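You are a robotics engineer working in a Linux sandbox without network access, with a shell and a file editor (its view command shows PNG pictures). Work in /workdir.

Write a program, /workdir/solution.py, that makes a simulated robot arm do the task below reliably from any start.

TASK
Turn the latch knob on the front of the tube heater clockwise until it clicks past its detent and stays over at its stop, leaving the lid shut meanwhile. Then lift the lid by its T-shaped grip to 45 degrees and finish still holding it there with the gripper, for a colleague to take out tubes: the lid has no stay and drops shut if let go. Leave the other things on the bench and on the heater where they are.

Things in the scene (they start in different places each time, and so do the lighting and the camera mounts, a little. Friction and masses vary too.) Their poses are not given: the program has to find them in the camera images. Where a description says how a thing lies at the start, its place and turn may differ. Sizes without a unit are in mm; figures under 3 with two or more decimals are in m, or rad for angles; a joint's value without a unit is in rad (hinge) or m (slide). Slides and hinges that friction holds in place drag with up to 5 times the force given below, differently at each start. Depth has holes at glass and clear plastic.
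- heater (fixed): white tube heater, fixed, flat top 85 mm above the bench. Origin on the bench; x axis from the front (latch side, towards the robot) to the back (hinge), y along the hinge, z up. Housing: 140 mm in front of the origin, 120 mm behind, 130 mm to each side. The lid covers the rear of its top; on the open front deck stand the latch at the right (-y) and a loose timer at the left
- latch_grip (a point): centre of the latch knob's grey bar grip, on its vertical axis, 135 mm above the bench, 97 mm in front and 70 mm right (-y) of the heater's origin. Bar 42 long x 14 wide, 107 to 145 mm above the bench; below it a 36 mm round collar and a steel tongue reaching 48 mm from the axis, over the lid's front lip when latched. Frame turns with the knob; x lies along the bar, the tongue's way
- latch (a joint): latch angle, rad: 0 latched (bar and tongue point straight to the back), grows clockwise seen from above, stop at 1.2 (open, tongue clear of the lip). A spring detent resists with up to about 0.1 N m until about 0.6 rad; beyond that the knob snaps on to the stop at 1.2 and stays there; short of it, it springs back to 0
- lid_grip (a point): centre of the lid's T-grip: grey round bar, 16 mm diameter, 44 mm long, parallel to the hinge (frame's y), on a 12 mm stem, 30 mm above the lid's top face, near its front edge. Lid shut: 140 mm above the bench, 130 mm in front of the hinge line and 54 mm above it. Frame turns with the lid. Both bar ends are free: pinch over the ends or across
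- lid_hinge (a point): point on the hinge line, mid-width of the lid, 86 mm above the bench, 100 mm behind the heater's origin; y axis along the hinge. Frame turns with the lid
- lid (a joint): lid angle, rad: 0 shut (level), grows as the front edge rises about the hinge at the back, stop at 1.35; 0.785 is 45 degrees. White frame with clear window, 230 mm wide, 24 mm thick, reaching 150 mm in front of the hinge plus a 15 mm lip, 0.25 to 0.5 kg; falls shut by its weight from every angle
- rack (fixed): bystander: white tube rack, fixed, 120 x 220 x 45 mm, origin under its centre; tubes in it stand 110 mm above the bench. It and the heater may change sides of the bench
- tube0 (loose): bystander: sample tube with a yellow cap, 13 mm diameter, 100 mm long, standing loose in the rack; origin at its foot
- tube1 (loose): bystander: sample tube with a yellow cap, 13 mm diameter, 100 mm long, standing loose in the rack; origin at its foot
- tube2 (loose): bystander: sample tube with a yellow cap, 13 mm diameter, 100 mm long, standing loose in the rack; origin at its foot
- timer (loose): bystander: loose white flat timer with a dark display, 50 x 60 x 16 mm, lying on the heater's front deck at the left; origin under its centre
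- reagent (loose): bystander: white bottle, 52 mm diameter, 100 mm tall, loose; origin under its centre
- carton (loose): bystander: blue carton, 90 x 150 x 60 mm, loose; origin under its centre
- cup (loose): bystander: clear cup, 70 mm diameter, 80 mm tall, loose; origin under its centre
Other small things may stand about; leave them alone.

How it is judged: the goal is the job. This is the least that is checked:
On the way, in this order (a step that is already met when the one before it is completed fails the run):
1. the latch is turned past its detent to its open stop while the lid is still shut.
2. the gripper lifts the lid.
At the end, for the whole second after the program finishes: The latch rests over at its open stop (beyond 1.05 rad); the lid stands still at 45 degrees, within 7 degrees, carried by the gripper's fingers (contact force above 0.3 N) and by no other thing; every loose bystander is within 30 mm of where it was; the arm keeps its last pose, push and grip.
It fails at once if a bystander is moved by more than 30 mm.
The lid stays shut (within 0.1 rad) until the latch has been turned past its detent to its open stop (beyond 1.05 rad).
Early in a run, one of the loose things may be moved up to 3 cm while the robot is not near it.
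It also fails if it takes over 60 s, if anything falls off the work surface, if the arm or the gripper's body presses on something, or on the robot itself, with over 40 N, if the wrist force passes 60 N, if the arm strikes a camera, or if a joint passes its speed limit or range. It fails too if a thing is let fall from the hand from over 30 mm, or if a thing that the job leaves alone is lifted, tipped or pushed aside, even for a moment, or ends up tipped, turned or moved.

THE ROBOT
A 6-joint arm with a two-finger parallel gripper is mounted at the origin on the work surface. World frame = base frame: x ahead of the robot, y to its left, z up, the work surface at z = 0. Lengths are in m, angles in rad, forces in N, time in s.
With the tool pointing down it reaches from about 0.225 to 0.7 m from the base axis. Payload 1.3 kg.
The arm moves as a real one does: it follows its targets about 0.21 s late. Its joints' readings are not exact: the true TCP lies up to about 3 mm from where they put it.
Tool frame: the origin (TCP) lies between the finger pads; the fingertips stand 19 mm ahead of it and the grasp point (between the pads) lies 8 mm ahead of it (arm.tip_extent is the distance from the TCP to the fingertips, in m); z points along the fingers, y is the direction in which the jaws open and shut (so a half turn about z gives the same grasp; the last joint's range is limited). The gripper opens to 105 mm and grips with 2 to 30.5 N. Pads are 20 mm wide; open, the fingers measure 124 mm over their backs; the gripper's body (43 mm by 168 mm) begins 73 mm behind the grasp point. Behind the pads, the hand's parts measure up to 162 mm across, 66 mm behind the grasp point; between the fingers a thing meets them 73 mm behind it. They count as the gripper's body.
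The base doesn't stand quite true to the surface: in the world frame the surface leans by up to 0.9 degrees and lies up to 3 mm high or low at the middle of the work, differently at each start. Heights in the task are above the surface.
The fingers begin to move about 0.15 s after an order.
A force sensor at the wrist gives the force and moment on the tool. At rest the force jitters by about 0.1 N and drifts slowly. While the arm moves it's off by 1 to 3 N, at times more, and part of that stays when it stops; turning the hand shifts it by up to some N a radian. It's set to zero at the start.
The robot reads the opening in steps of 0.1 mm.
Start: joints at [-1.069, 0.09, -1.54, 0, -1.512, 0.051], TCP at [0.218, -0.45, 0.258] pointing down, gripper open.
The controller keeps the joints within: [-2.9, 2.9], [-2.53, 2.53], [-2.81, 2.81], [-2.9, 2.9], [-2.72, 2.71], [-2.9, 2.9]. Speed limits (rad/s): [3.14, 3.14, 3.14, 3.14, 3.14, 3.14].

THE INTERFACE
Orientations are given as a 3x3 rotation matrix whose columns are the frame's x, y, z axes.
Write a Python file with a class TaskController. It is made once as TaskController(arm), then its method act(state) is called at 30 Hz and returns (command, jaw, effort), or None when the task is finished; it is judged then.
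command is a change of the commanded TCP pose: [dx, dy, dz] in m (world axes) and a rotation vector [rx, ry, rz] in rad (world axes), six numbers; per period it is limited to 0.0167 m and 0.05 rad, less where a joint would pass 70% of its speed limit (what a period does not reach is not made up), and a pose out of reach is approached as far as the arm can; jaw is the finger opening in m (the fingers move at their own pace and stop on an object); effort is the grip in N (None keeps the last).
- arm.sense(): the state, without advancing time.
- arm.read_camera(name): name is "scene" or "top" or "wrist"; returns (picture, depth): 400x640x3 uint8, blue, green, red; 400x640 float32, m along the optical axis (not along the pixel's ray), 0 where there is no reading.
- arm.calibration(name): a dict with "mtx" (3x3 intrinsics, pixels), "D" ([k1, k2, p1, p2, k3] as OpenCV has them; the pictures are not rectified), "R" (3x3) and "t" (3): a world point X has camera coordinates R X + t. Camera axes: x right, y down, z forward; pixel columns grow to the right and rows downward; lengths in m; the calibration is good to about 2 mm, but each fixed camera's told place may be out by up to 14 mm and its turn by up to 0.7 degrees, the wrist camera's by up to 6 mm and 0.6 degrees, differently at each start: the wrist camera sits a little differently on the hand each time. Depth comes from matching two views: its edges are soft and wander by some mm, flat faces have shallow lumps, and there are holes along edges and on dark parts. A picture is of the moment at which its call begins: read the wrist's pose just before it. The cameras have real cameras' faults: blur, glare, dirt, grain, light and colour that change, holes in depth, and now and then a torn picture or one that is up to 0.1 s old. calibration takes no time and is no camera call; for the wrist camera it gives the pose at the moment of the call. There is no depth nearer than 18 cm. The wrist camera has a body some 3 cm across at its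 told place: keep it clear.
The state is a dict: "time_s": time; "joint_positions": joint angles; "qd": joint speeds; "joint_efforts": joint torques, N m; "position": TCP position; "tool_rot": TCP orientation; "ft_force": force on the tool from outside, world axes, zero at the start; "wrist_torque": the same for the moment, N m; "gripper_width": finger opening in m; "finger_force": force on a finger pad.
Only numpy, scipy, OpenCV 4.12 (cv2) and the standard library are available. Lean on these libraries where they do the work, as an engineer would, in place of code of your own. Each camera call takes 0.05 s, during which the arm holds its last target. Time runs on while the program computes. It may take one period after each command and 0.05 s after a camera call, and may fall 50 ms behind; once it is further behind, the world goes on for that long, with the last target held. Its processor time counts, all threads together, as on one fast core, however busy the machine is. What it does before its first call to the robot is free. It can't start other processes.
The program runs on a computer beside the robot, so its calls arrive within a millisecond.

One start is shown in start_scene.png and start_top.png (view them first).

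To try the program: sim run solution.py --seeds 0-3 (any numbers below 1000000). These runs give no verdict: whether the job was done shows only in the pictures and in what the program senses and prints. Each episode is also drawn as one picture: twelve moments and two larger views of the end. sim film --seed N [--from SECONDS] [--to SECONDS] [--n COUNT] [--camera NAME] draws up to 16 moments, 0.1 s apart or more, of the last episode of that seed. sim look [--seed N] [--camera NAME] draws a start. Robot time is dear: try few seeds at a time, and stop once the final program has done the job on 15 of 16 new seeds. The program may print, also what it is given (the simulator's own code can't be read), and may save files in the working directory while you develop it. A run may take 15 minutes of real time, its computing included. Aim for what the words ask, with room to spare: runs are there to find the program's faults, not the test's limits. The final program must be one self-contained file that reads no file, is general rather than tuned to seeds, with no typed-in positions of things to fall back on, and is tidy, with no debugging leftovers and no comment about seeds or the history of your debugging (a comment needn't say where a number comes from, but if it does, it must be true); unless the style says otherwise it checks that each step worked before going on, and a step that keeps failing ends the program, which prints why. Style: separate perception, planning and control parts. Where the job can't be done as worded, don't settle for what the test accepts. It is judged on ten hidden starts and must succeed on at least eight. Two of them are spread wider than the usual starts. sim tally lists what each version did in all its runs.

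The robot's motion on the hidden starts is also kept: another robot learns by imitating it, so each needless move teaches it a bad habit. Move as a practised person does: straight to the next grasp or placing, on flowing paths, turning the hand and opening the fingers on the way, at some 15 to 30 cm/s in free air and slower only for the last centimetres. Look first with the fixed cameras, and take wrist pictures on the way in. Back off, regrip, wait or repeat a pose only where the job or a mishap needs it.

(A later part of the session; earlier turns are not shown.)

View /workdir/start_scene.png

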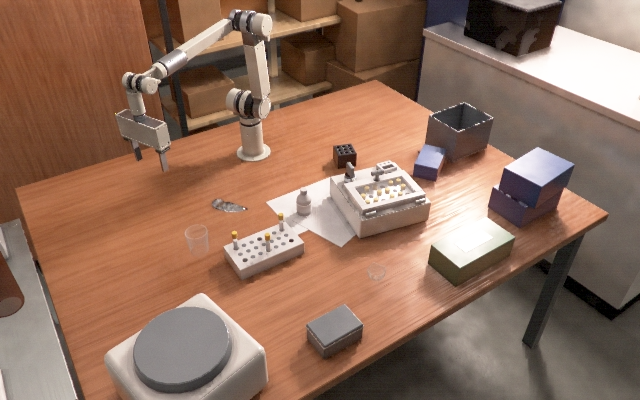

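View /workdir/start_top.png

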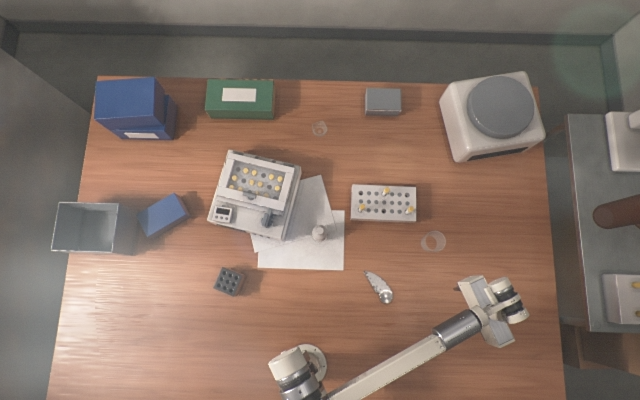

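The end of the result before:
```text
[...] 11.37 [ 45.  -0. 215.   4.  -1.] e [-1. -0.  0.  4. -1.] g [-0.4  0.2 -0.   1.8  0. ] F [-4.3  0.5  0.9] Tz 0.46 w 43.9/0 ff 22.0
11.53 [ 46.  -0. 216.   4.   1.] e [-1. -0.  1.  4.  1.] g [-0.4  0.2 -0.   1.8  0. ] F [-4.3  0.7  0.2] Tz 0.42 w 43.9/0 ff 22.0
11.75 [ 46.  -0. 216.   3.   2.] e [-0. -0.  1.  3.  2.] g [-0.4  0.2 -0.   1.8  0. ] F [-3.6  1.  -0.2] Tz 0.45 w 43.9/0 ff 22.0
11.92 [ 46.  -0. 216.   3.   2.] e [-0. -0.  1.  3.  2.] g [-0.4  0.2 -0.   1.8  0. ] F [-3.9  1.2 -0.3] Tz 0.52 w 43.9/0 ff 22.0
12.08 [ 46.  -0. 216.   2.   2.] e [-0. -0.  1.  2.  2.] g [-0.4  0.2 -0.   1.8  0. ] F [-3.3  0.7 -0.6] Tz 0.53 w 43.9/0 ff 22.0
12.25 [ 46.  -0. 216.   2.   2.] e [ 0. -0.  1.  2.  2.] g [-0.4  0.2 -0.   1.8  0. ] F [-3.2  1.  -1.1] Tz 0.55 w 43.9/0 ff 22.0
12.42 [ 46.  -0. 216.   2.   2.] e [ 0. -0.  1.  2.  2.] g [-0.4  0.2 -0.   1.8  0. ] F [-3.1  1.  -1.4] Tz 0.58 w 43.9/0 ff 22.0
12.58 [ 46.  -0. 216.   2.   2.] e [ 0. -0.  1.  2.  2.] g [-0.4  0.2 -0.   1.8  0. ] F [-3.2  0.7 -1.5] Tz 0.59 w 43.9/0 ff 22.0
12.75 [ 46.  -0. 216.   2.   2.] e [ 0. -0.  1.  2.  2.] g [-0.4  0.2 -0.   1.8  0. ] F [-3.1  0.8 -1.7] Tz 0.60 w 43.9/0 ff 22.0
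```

```bash
cd /workdir; sim run solution.py --seeds 100-115 | grep -v drawn; python3 - <<'E'
import cv2,glob,numpy as np
ims=[cv2.imread(glob.glob('pics/film_*_%d.png'%s)[0])[675:] for s in range(100,116)]
for k in (0,1):
    cv2.imwrite('pics/end%d.png'%k,np.vstack([np.hstack([cv2.resize(i,None,fx=.8,fy=.8,interpolation=cv2.INTER_AREA) for i in ims[j:j+2]]) for j in range(8*k,8*k+8,2)]))
E
```

View /workdir/pics/end0.png

View /workdir/pics/end1.png

```text
seed 100: ran (12.68 s, 0.07 s of it while the program computed)
  peaks (forces smoothed over 0.04 s; joint_speed as a share of its limit): {'wrist_N': 8.04, 'joint_speed': 0.4}
  printed:
    Done: latch open, lid held at 43.4 degrees
seed 101: ran (11.39 s, 0.07 s of it while the program computed)
  peaks (forces smoothed over 0.04 s; joint_speed as a share of its limit): {'wrist_N': 9.09, 'joint_speed': 0.37}
  printed:
    Done: latch open, lid held at 44.9 degrees
seed 102: ran (12.69 s, 0.07 s of it while the program computed)
  peaks (forces smoothed over 0.04 s; joint_speed as a share of its limit): {'wrist_N': 11.19, 'joint_speed': 0.4}
  printed:
    Done: latch open, lid held at 43.2 degrees
seed 103: ran (11.44 s, 0.06 s of it while the program computed)
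  peaks (forces smoothed over 0.04 s; joint_speed as a share of its limit): {'wrist_N': 9.38, 'joint_speed': 0.39}
  printed:
    Done: latch open, lid held at 44.1 degrees
seed 104: ran (12.68 s)
  peaks (forces smoothed over 0.04 s; joint_speed as a share of its limit): {'wrist_N': 7.84, 'joint_speed': 0.39}
  printed:
    Done: latch open, lid held at 43.9 degrees
seed 105: ran (12.84 s, 0.09 s of it while the program computed)
  peaks (forces smoothed over 0.04 s; joint_speed as a share of its limit): {'wrist_N': 10.34, 'joint_speed': 0.39}
  printed:
    Done: latch open, lid held at 42.6 degrees
seed 106: ran (11.41 s, 0.06 s of it while the program computed)
  peaks (forces smoothed over 0.04 s; joint_speed as a share of its limit): {'wrist_N': 11.11, 'joint_speed': 0.39}
  printed:
    Done: latch open, lid held at 44.0 degrees
seed 107: ran (13.7 s, 0.1 s of it while the program computed)
  peaks (forces smoothed over 0.04 s; joint_speed as a share of its limit): {'wrist_N': 11.62, 'joint_speed': 0.38}
  printed:
    Done: latch open, lid held at 44.9 degrees
seed 108: ran (12.65 s, 0.07 s of it while the program computed)
  peaks (forces smoothed over 0.04 s; joint_speed as a share of its limit): {'wrist_N': 8.21, 'joint_speed': 0.39}
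  printed:
    Done: latch open, lid held at 44.7 degrees
seed 109: ran (11.27 s, 0.06 s of it while the program computed)
  peaks (forces smoothed over 0.04 s; joint_speed as a share of its limit): {'wrist_N': 10.6, 'joint_speed': 0.38}
  printed:
    Done: latch open, lid held at 43.8 degrees
seed 110: ran (11.28 s, 0.07 s of it while the program computed)
  peaks (forces smoothed over 0.04 s; joint_speed as a share of its limit): {'wrist_N': 9.42, 'joint_speed': 0.37}
  printed:
    Done: latch open, lid held at 44.7 degrees
seed 111: ran (12.37 s, 0.06 s of it while the program computed)
  peaks (forces smoothed over 0.04 s; joint_speed as a share of its limit): {'wrist_N': 8.29, 'joint_speed': 0.39}
  printed:
    Done: latch open, lid held at 43.6 degrees
seed 112: ran (12.79 s, 0.07 s of it while the program computed)
  peaks (forces smoothed over 0.04 s; joint_speed as a share of its limit): {'wrist_N': 11.55, 'joint_speed': 0.41}
  printed:
    Done: latch open, lid held at 44.3 degrees
seed 113: ran (12.67 s, 0.06 s of it while the program computed)
  peaks (forces smoothed over 0.04 s; joint_speed as a share of its limit): {'wrist_N': 9.0, 'joint_speed': 0.39}
  printed:
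    Done: latch open, lid held at 43.9 degrees
seed 114: ran (11.33 s, 0.05 s of it while the program computed)
  peaks (forces smoothed over 0.04 s; joint_speed as a share of its limit): {'wrist_N': 9.47, 'joint_speed': 0.37}
  printed:
    Done: latch open, lid held at 42.8 degrees
seed 115: ran (11.36 s, 0.07 s of it while the program computed)
  peaks (forces smoothed over 0.04 s; joint_speed as a share of its limit): {'wrist_N': 8.46, 'joint_speed': 0.36}
  printed:
    Done: latch open, lid held at 43.4 degrees
16 run
```

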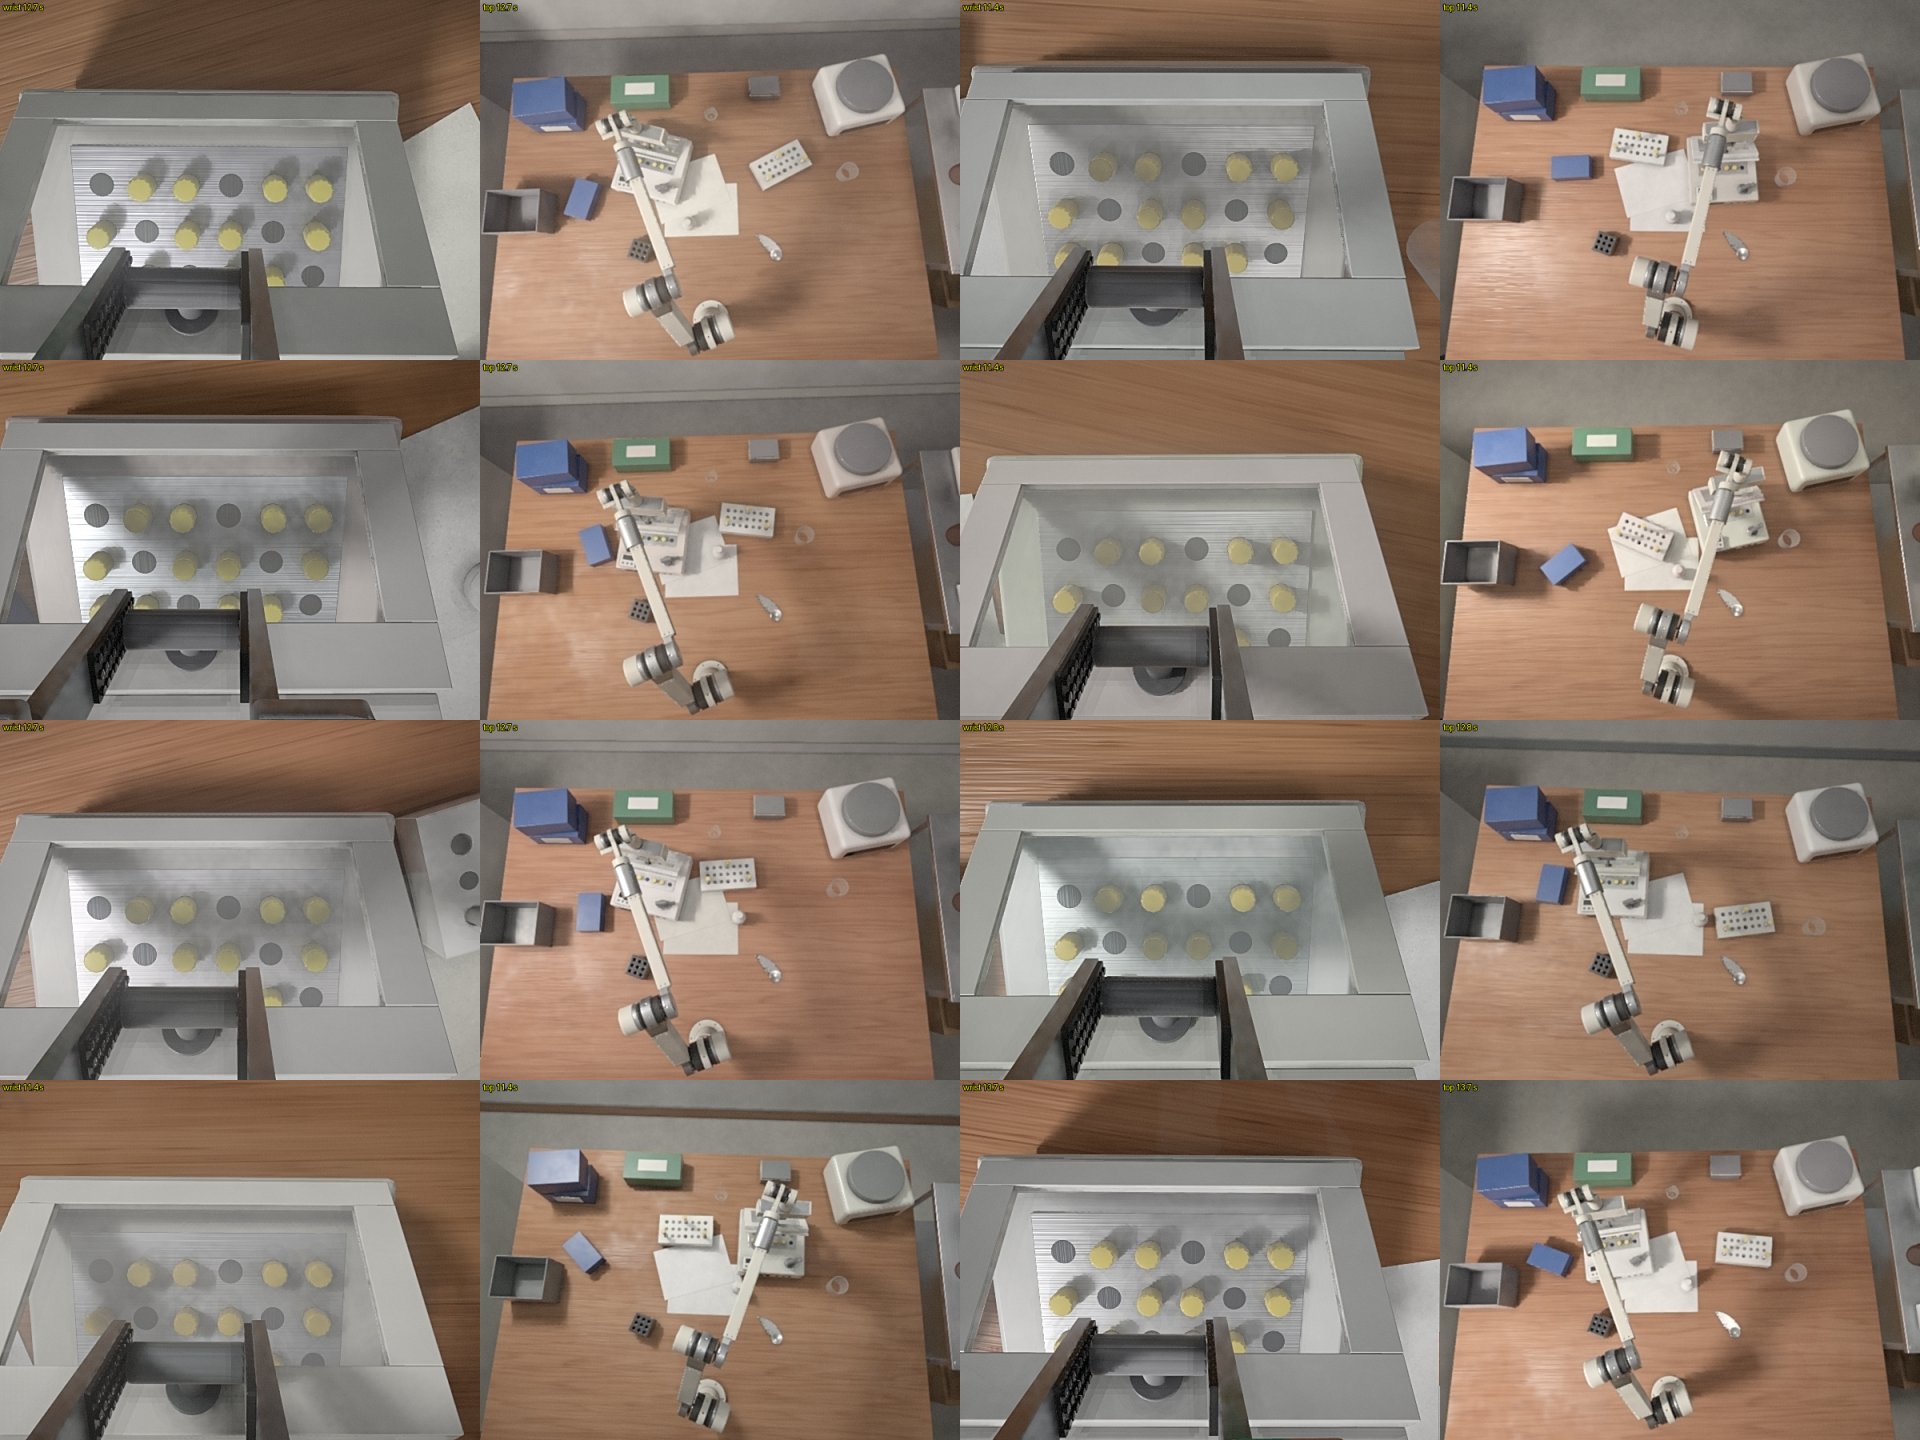

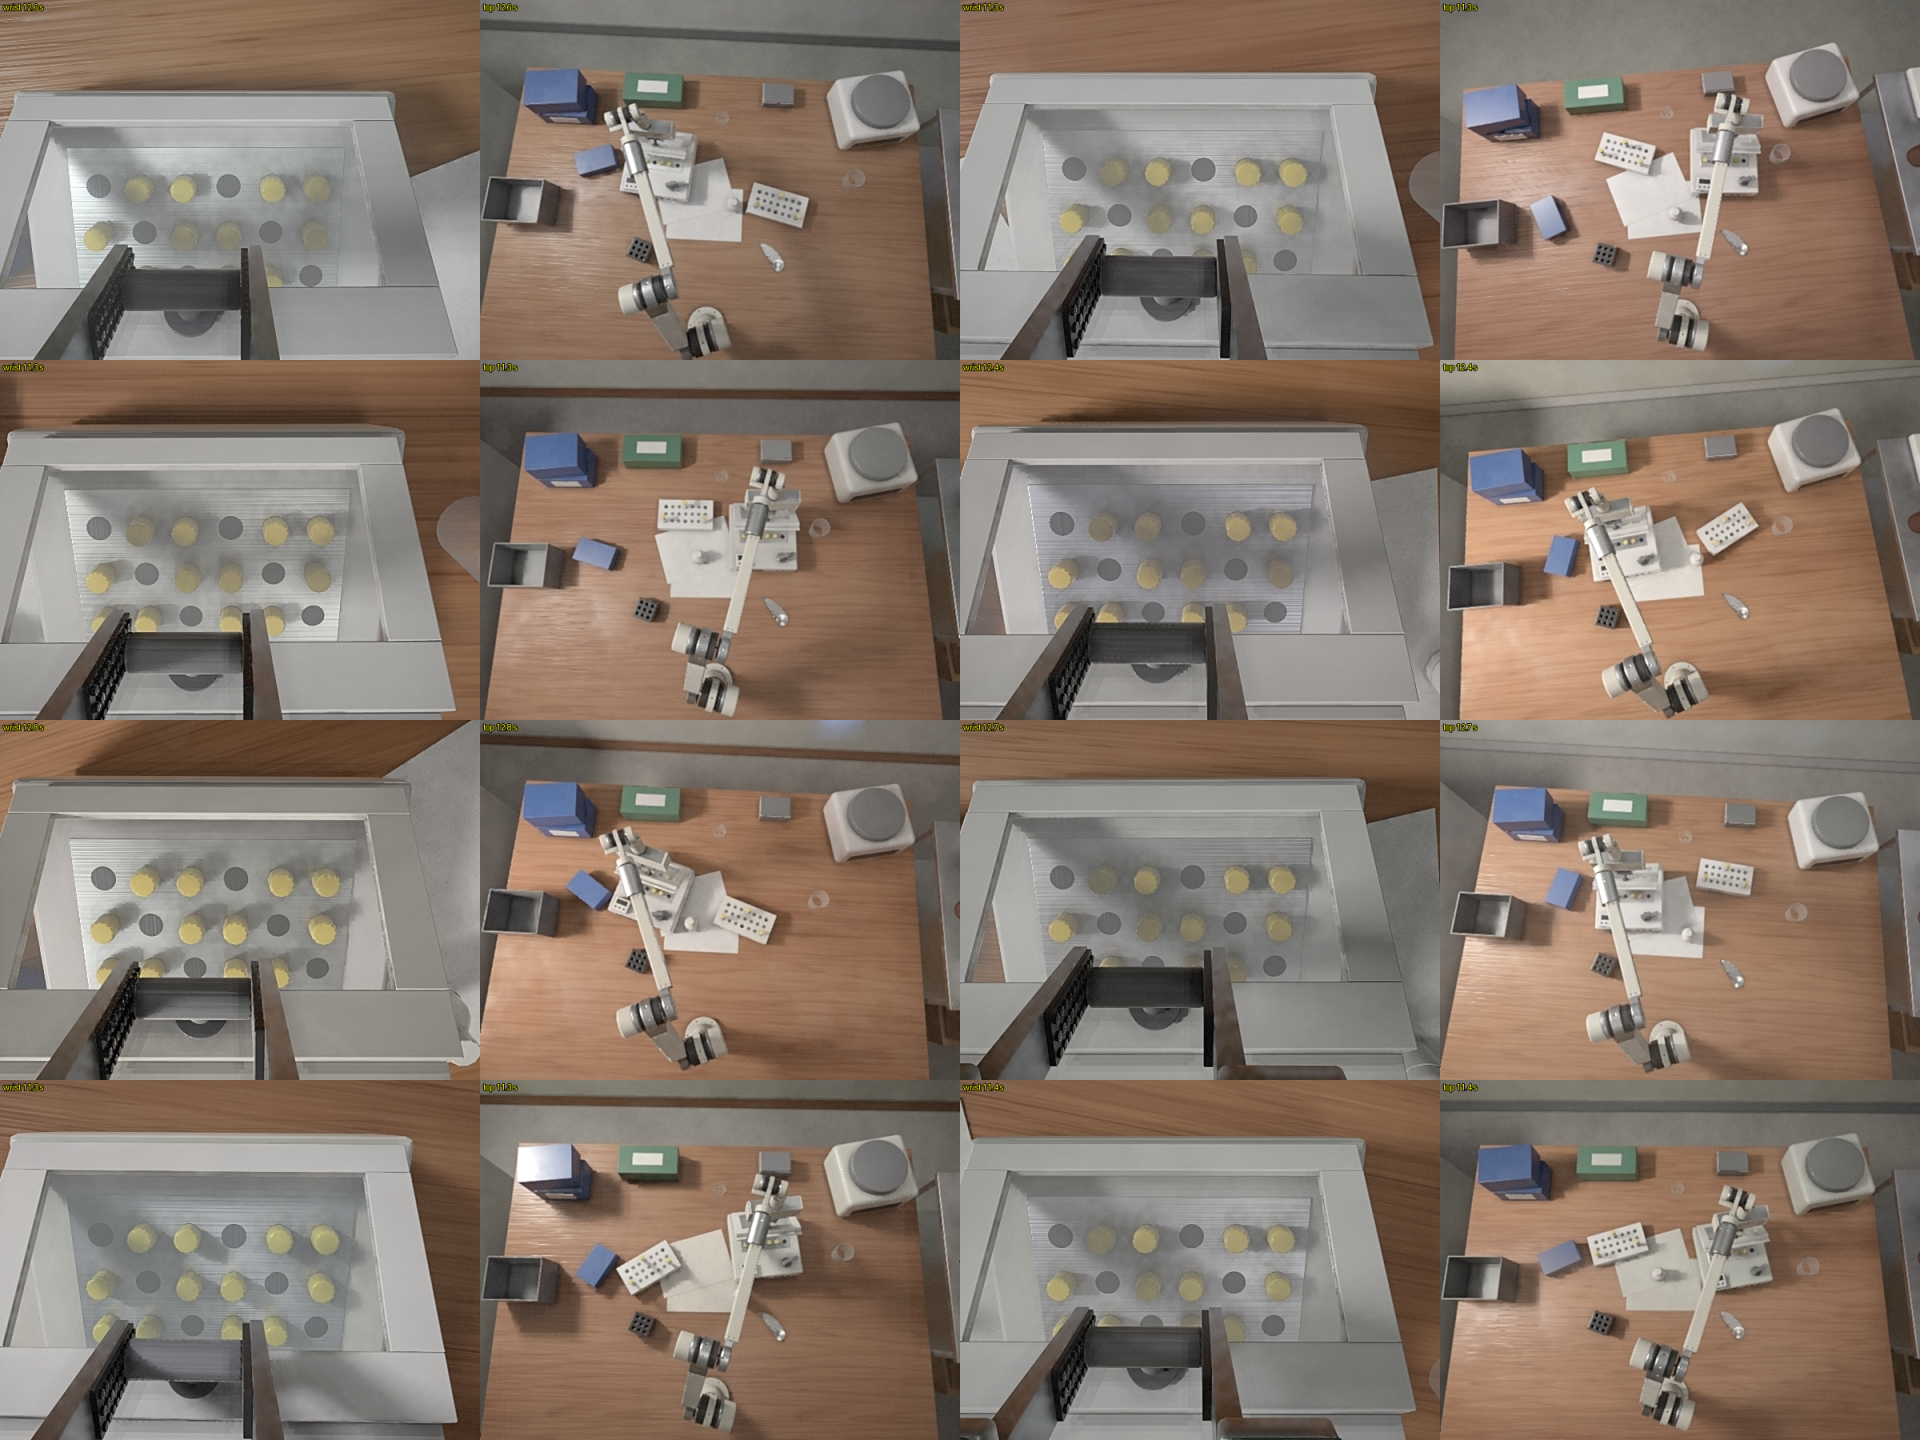

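```bash
cd /workdir; sim film --seed 107 --from 10.4 --to 13.7 --n 12 --camera wrist | tee /tmp/o; cp $(awk '{print $NF}' /tmp/o) pics/chk.png; sim tally | tail -30; sed -n '/^# -* control/,$p' solution.py | head -130; rm -rf data look logs __pycache__
```

View /workdir/pics/chk.png

```text
picture: /workdir/pics/part_1_107.png
version 1, dev/cap.py: 2 runs, on seeds 0-1; peak wrist force 0 N, highest fall 0 mm, largest shift of a thing to be left alone 0 mm
version 2, dev/cap.py: 8 runs, on seeds 2-9; peak wrist force 0 N, highest fall 0 mm, largest shift of a thing to be left alone 0 mm
version 3, dev/look.py: 2 runs, on seeds 0-1; peak wrist force 1 N, highest fall 0 mm, largest shift of a thing to be left alone 0 mm
version 4, dev/run.py: 2 runs, on seeds 0-1; peak wrist force 12 N, highest fall 0 mm, largest shift of a thing to be left alone 0 mm
version 5, dev/run.py: 4 runs, on seeds 2-5; peak wrist force 10 N, highest fall 0 mm, largest shift of a thing to be left alone 0 mm
version 6, dev/fa.py: 1 runs, on seeds 10; peak wrist force 12 N, highest fall 0 mm, largest shift of a thing to be left alone 0 mm
version 7, dev/fb.py: 1 runs, on seeds 11; peak wrist force 9 N, highest fall 0 mm, largest shift of a thing to be left alone 0 mm
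version 8, dev/fc.py: 1 runs, on seeds 12; peak wrist force 11 N, highest fall 0 mm, largest shift of a thing to be left alone 0 mm
version 9, dev/run.py: 1 runs, on seeds 2; peak wrist force 9 N, highest fall 0 mm, largest shift of a thing to be left alone 0 mm
version 10, solution.py as it stands: 16 runs, on seeds 100-115; peak wrist force 12 N, highest fall 0 mm, largest shift of a thing to be left alone 0 mm
# ------------------------------------------------------------------- control

MAX_STEP, MAX_TURN = 0.014, 0.047
FORCE_LIMIT = 22.0
FORCE_SLACK, TWIST_SLACK = 6.0, 0.2  # N, N m: loads that the hand does not yield to
YIELD_RATE, TWIST_RATE = 0.0006, 0.04  # m/s per N, rad/s per N m beyond the slack
KNOB_JAW, KNOB_EFFORT = 0.040, 25.0
GRIP_JAW, GRIP_EFFORT = 0.072, 22.0
ATTEMPTS = 3


def excess(load, slack):
    """The part of a load that goes beyond the slack."""
    return load * (1 - slack / max(np.linalg.norm(load), slack))


class Hand:
    """Streams hand poses, given in the heater's frame, to the arm. Its moves are generators."""

    def __init__(self, arm, tracker):
        self.arm, self.tracker = arm, tracker
        state = arm.sense()
        self.position, self.rotation = state["position"], state["tool_rot"]
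        self.frame = tracker.frame.copy()
        self.pose = self.measured()
        self.jaw, self.effort = JAW_WIDE, KNOB_EFFORT
        self.rest_force, self.rest_twist = np.zeros(3), 0.0
        self.yielding = False
        self.give = np.zeros(5)  # what yielding has added to the pose, in world axes

    def time(self):
        return self.arm.sense()["time_s"]

    def width(self):
        return self.arm.sense()["gripper_width"]

    def force(self):
        return self.arm.sense()["ft_force"] - self.rest_force

    def twist(self):
        return self.arm.sense()["wrist_torque"][2] - self.rest_twist

    def holds(self, width):
        return abs(self.width() - width) < 0.003 and self.arm.sense()["finger_force"] > self.effort / 2

    def measured(self):
        """The hand's pose in the heater's frame, by the joint readings."""
        state = self.arm.sense()
        rot = state["tool_rot"]
        yaw, lean = np.arctan2(rot[0, 1], -rot[1, 1]), np.arcsin(rot[2, 0])
        return to_heater(self.frame, np.r_[state["position"] + GRASP_AHEAD * rot[:, 2], yaw, lean])

    def step(self):
        """One period's command towards self.pose, easing in new estimates of the heater's frame."""
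        self.frame += 0.17 * (self.tracker.frame - self.frame)
        if self.jaw > 0:  # nothing is held: drift back onto the planned path
            self.give *= 0.95
        elif self.yielding:
            self.give[:3] += YIELD_RATE * PERIOD * excess(self.force(), FORCE_SLACK)
            self.give[3] += TWIST_RATE * PERIOD * excess(self.twist(), TWIST_SLACK)
        *point, yaw, lean = to_world(self.frame, self.pose) + self.give
        rotation = Rotation.from_euler("ZYX", [yaw, -lean, np.pi]).as_matrix()
        move = point - GRASP_AHEAD * rotation[:, 2] - self.position
        turn = Rotation.from_matrix(rotation @ self.rotation.T).as_rotvec()
        move /= max(1.0, np.linalg.norm(move) / MAX_STEP)
        turn /= max(1.0, np.linalg.norm(turn) / MAX_TURN)
        self.position = self.position + move
        self.rotation = Rotation.from_rotvec(turn).as_matrix() @ self.rotation
        return np.r_[move, turn], self.jaw, self.effort

    def follow(self, path, cues=()):
        """Follow a path, calling each (time, action) cue as it falls due.

        A cue that returns True ends the move there. Too much force fails it.
        """
        cues = list(cues)
        start, t = self.time(), 0.0
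        while t < path.duration:
            while cues and t >= cues[0][0]:
                if cues.pop(0)[1]():
                    return
            if np.linalg.norm(self.force()) > FORCE_LIMIT:
                self.pose = self.measured()
                self.give[:] = 0
                yield from self.wait(0.5)
                raise StepFailed("the hand met too much resistance")
            t = self.time() + PERIOD - start
            self.pose = path.at(t)
            yield self.step()

    def wait(self, limit, until=lambda: False):
        end = self.time() + limit
        while self.time() < end and not until():
            yield self.step()

    def settle(self):
        """Stop yielding and wait, for 1.6 s at most, until the hand has come to rest."""
        self.yielding = False
        for _ in range(8):
            before = self.measured()[:3]
            yield from self.wait(0.2)
            if np.linalg.norm(self.measured()[:3] - before) < 0.0004:
                return

    def grasp(self, name, width, effort):
        """Close on a bar; from here on the hand yields to it."""
        state = self.arm.sense()
        self.rest_force, self.rest_twist = state["ft_force"], state["wrist_torque"][2]
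        self.jaw, self.effort, self.yielding = 0.0, effort, True
        yield from self.wait(1.5, lambda: self.holds(width) and np.linalg.norm(self.force()) < 2 * FORCE_SLACK)
        if not self.holds(width):
            raise StepFailed(f"the fingers did not close on the {name}")

    def release(self, jaw):
        loose = min(self.width() + 0.003, jaw - 0.002)
        self.jaw, self.yielding, self.rest_force = jaw, False, np.zeros(3)
        yield from self.wait(1.0, lambda: self.width() > loose)


class TaskController:
    def __init__(self, arm):
        self.arm = arm
        self.tracker = self.hand = None
        self.job = self.run()

    def act(self, state):
        try:
            return next(self.job, None)
        except StepFailed as failure:
            print(f"Stopped: {failure}")
```

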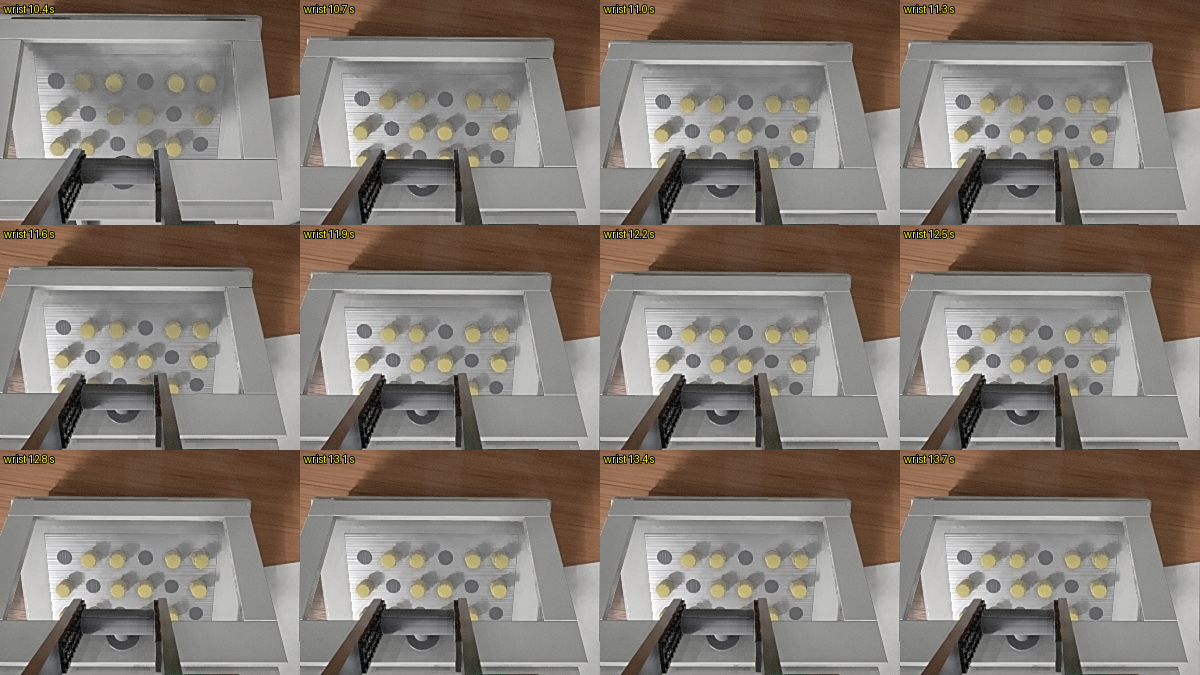

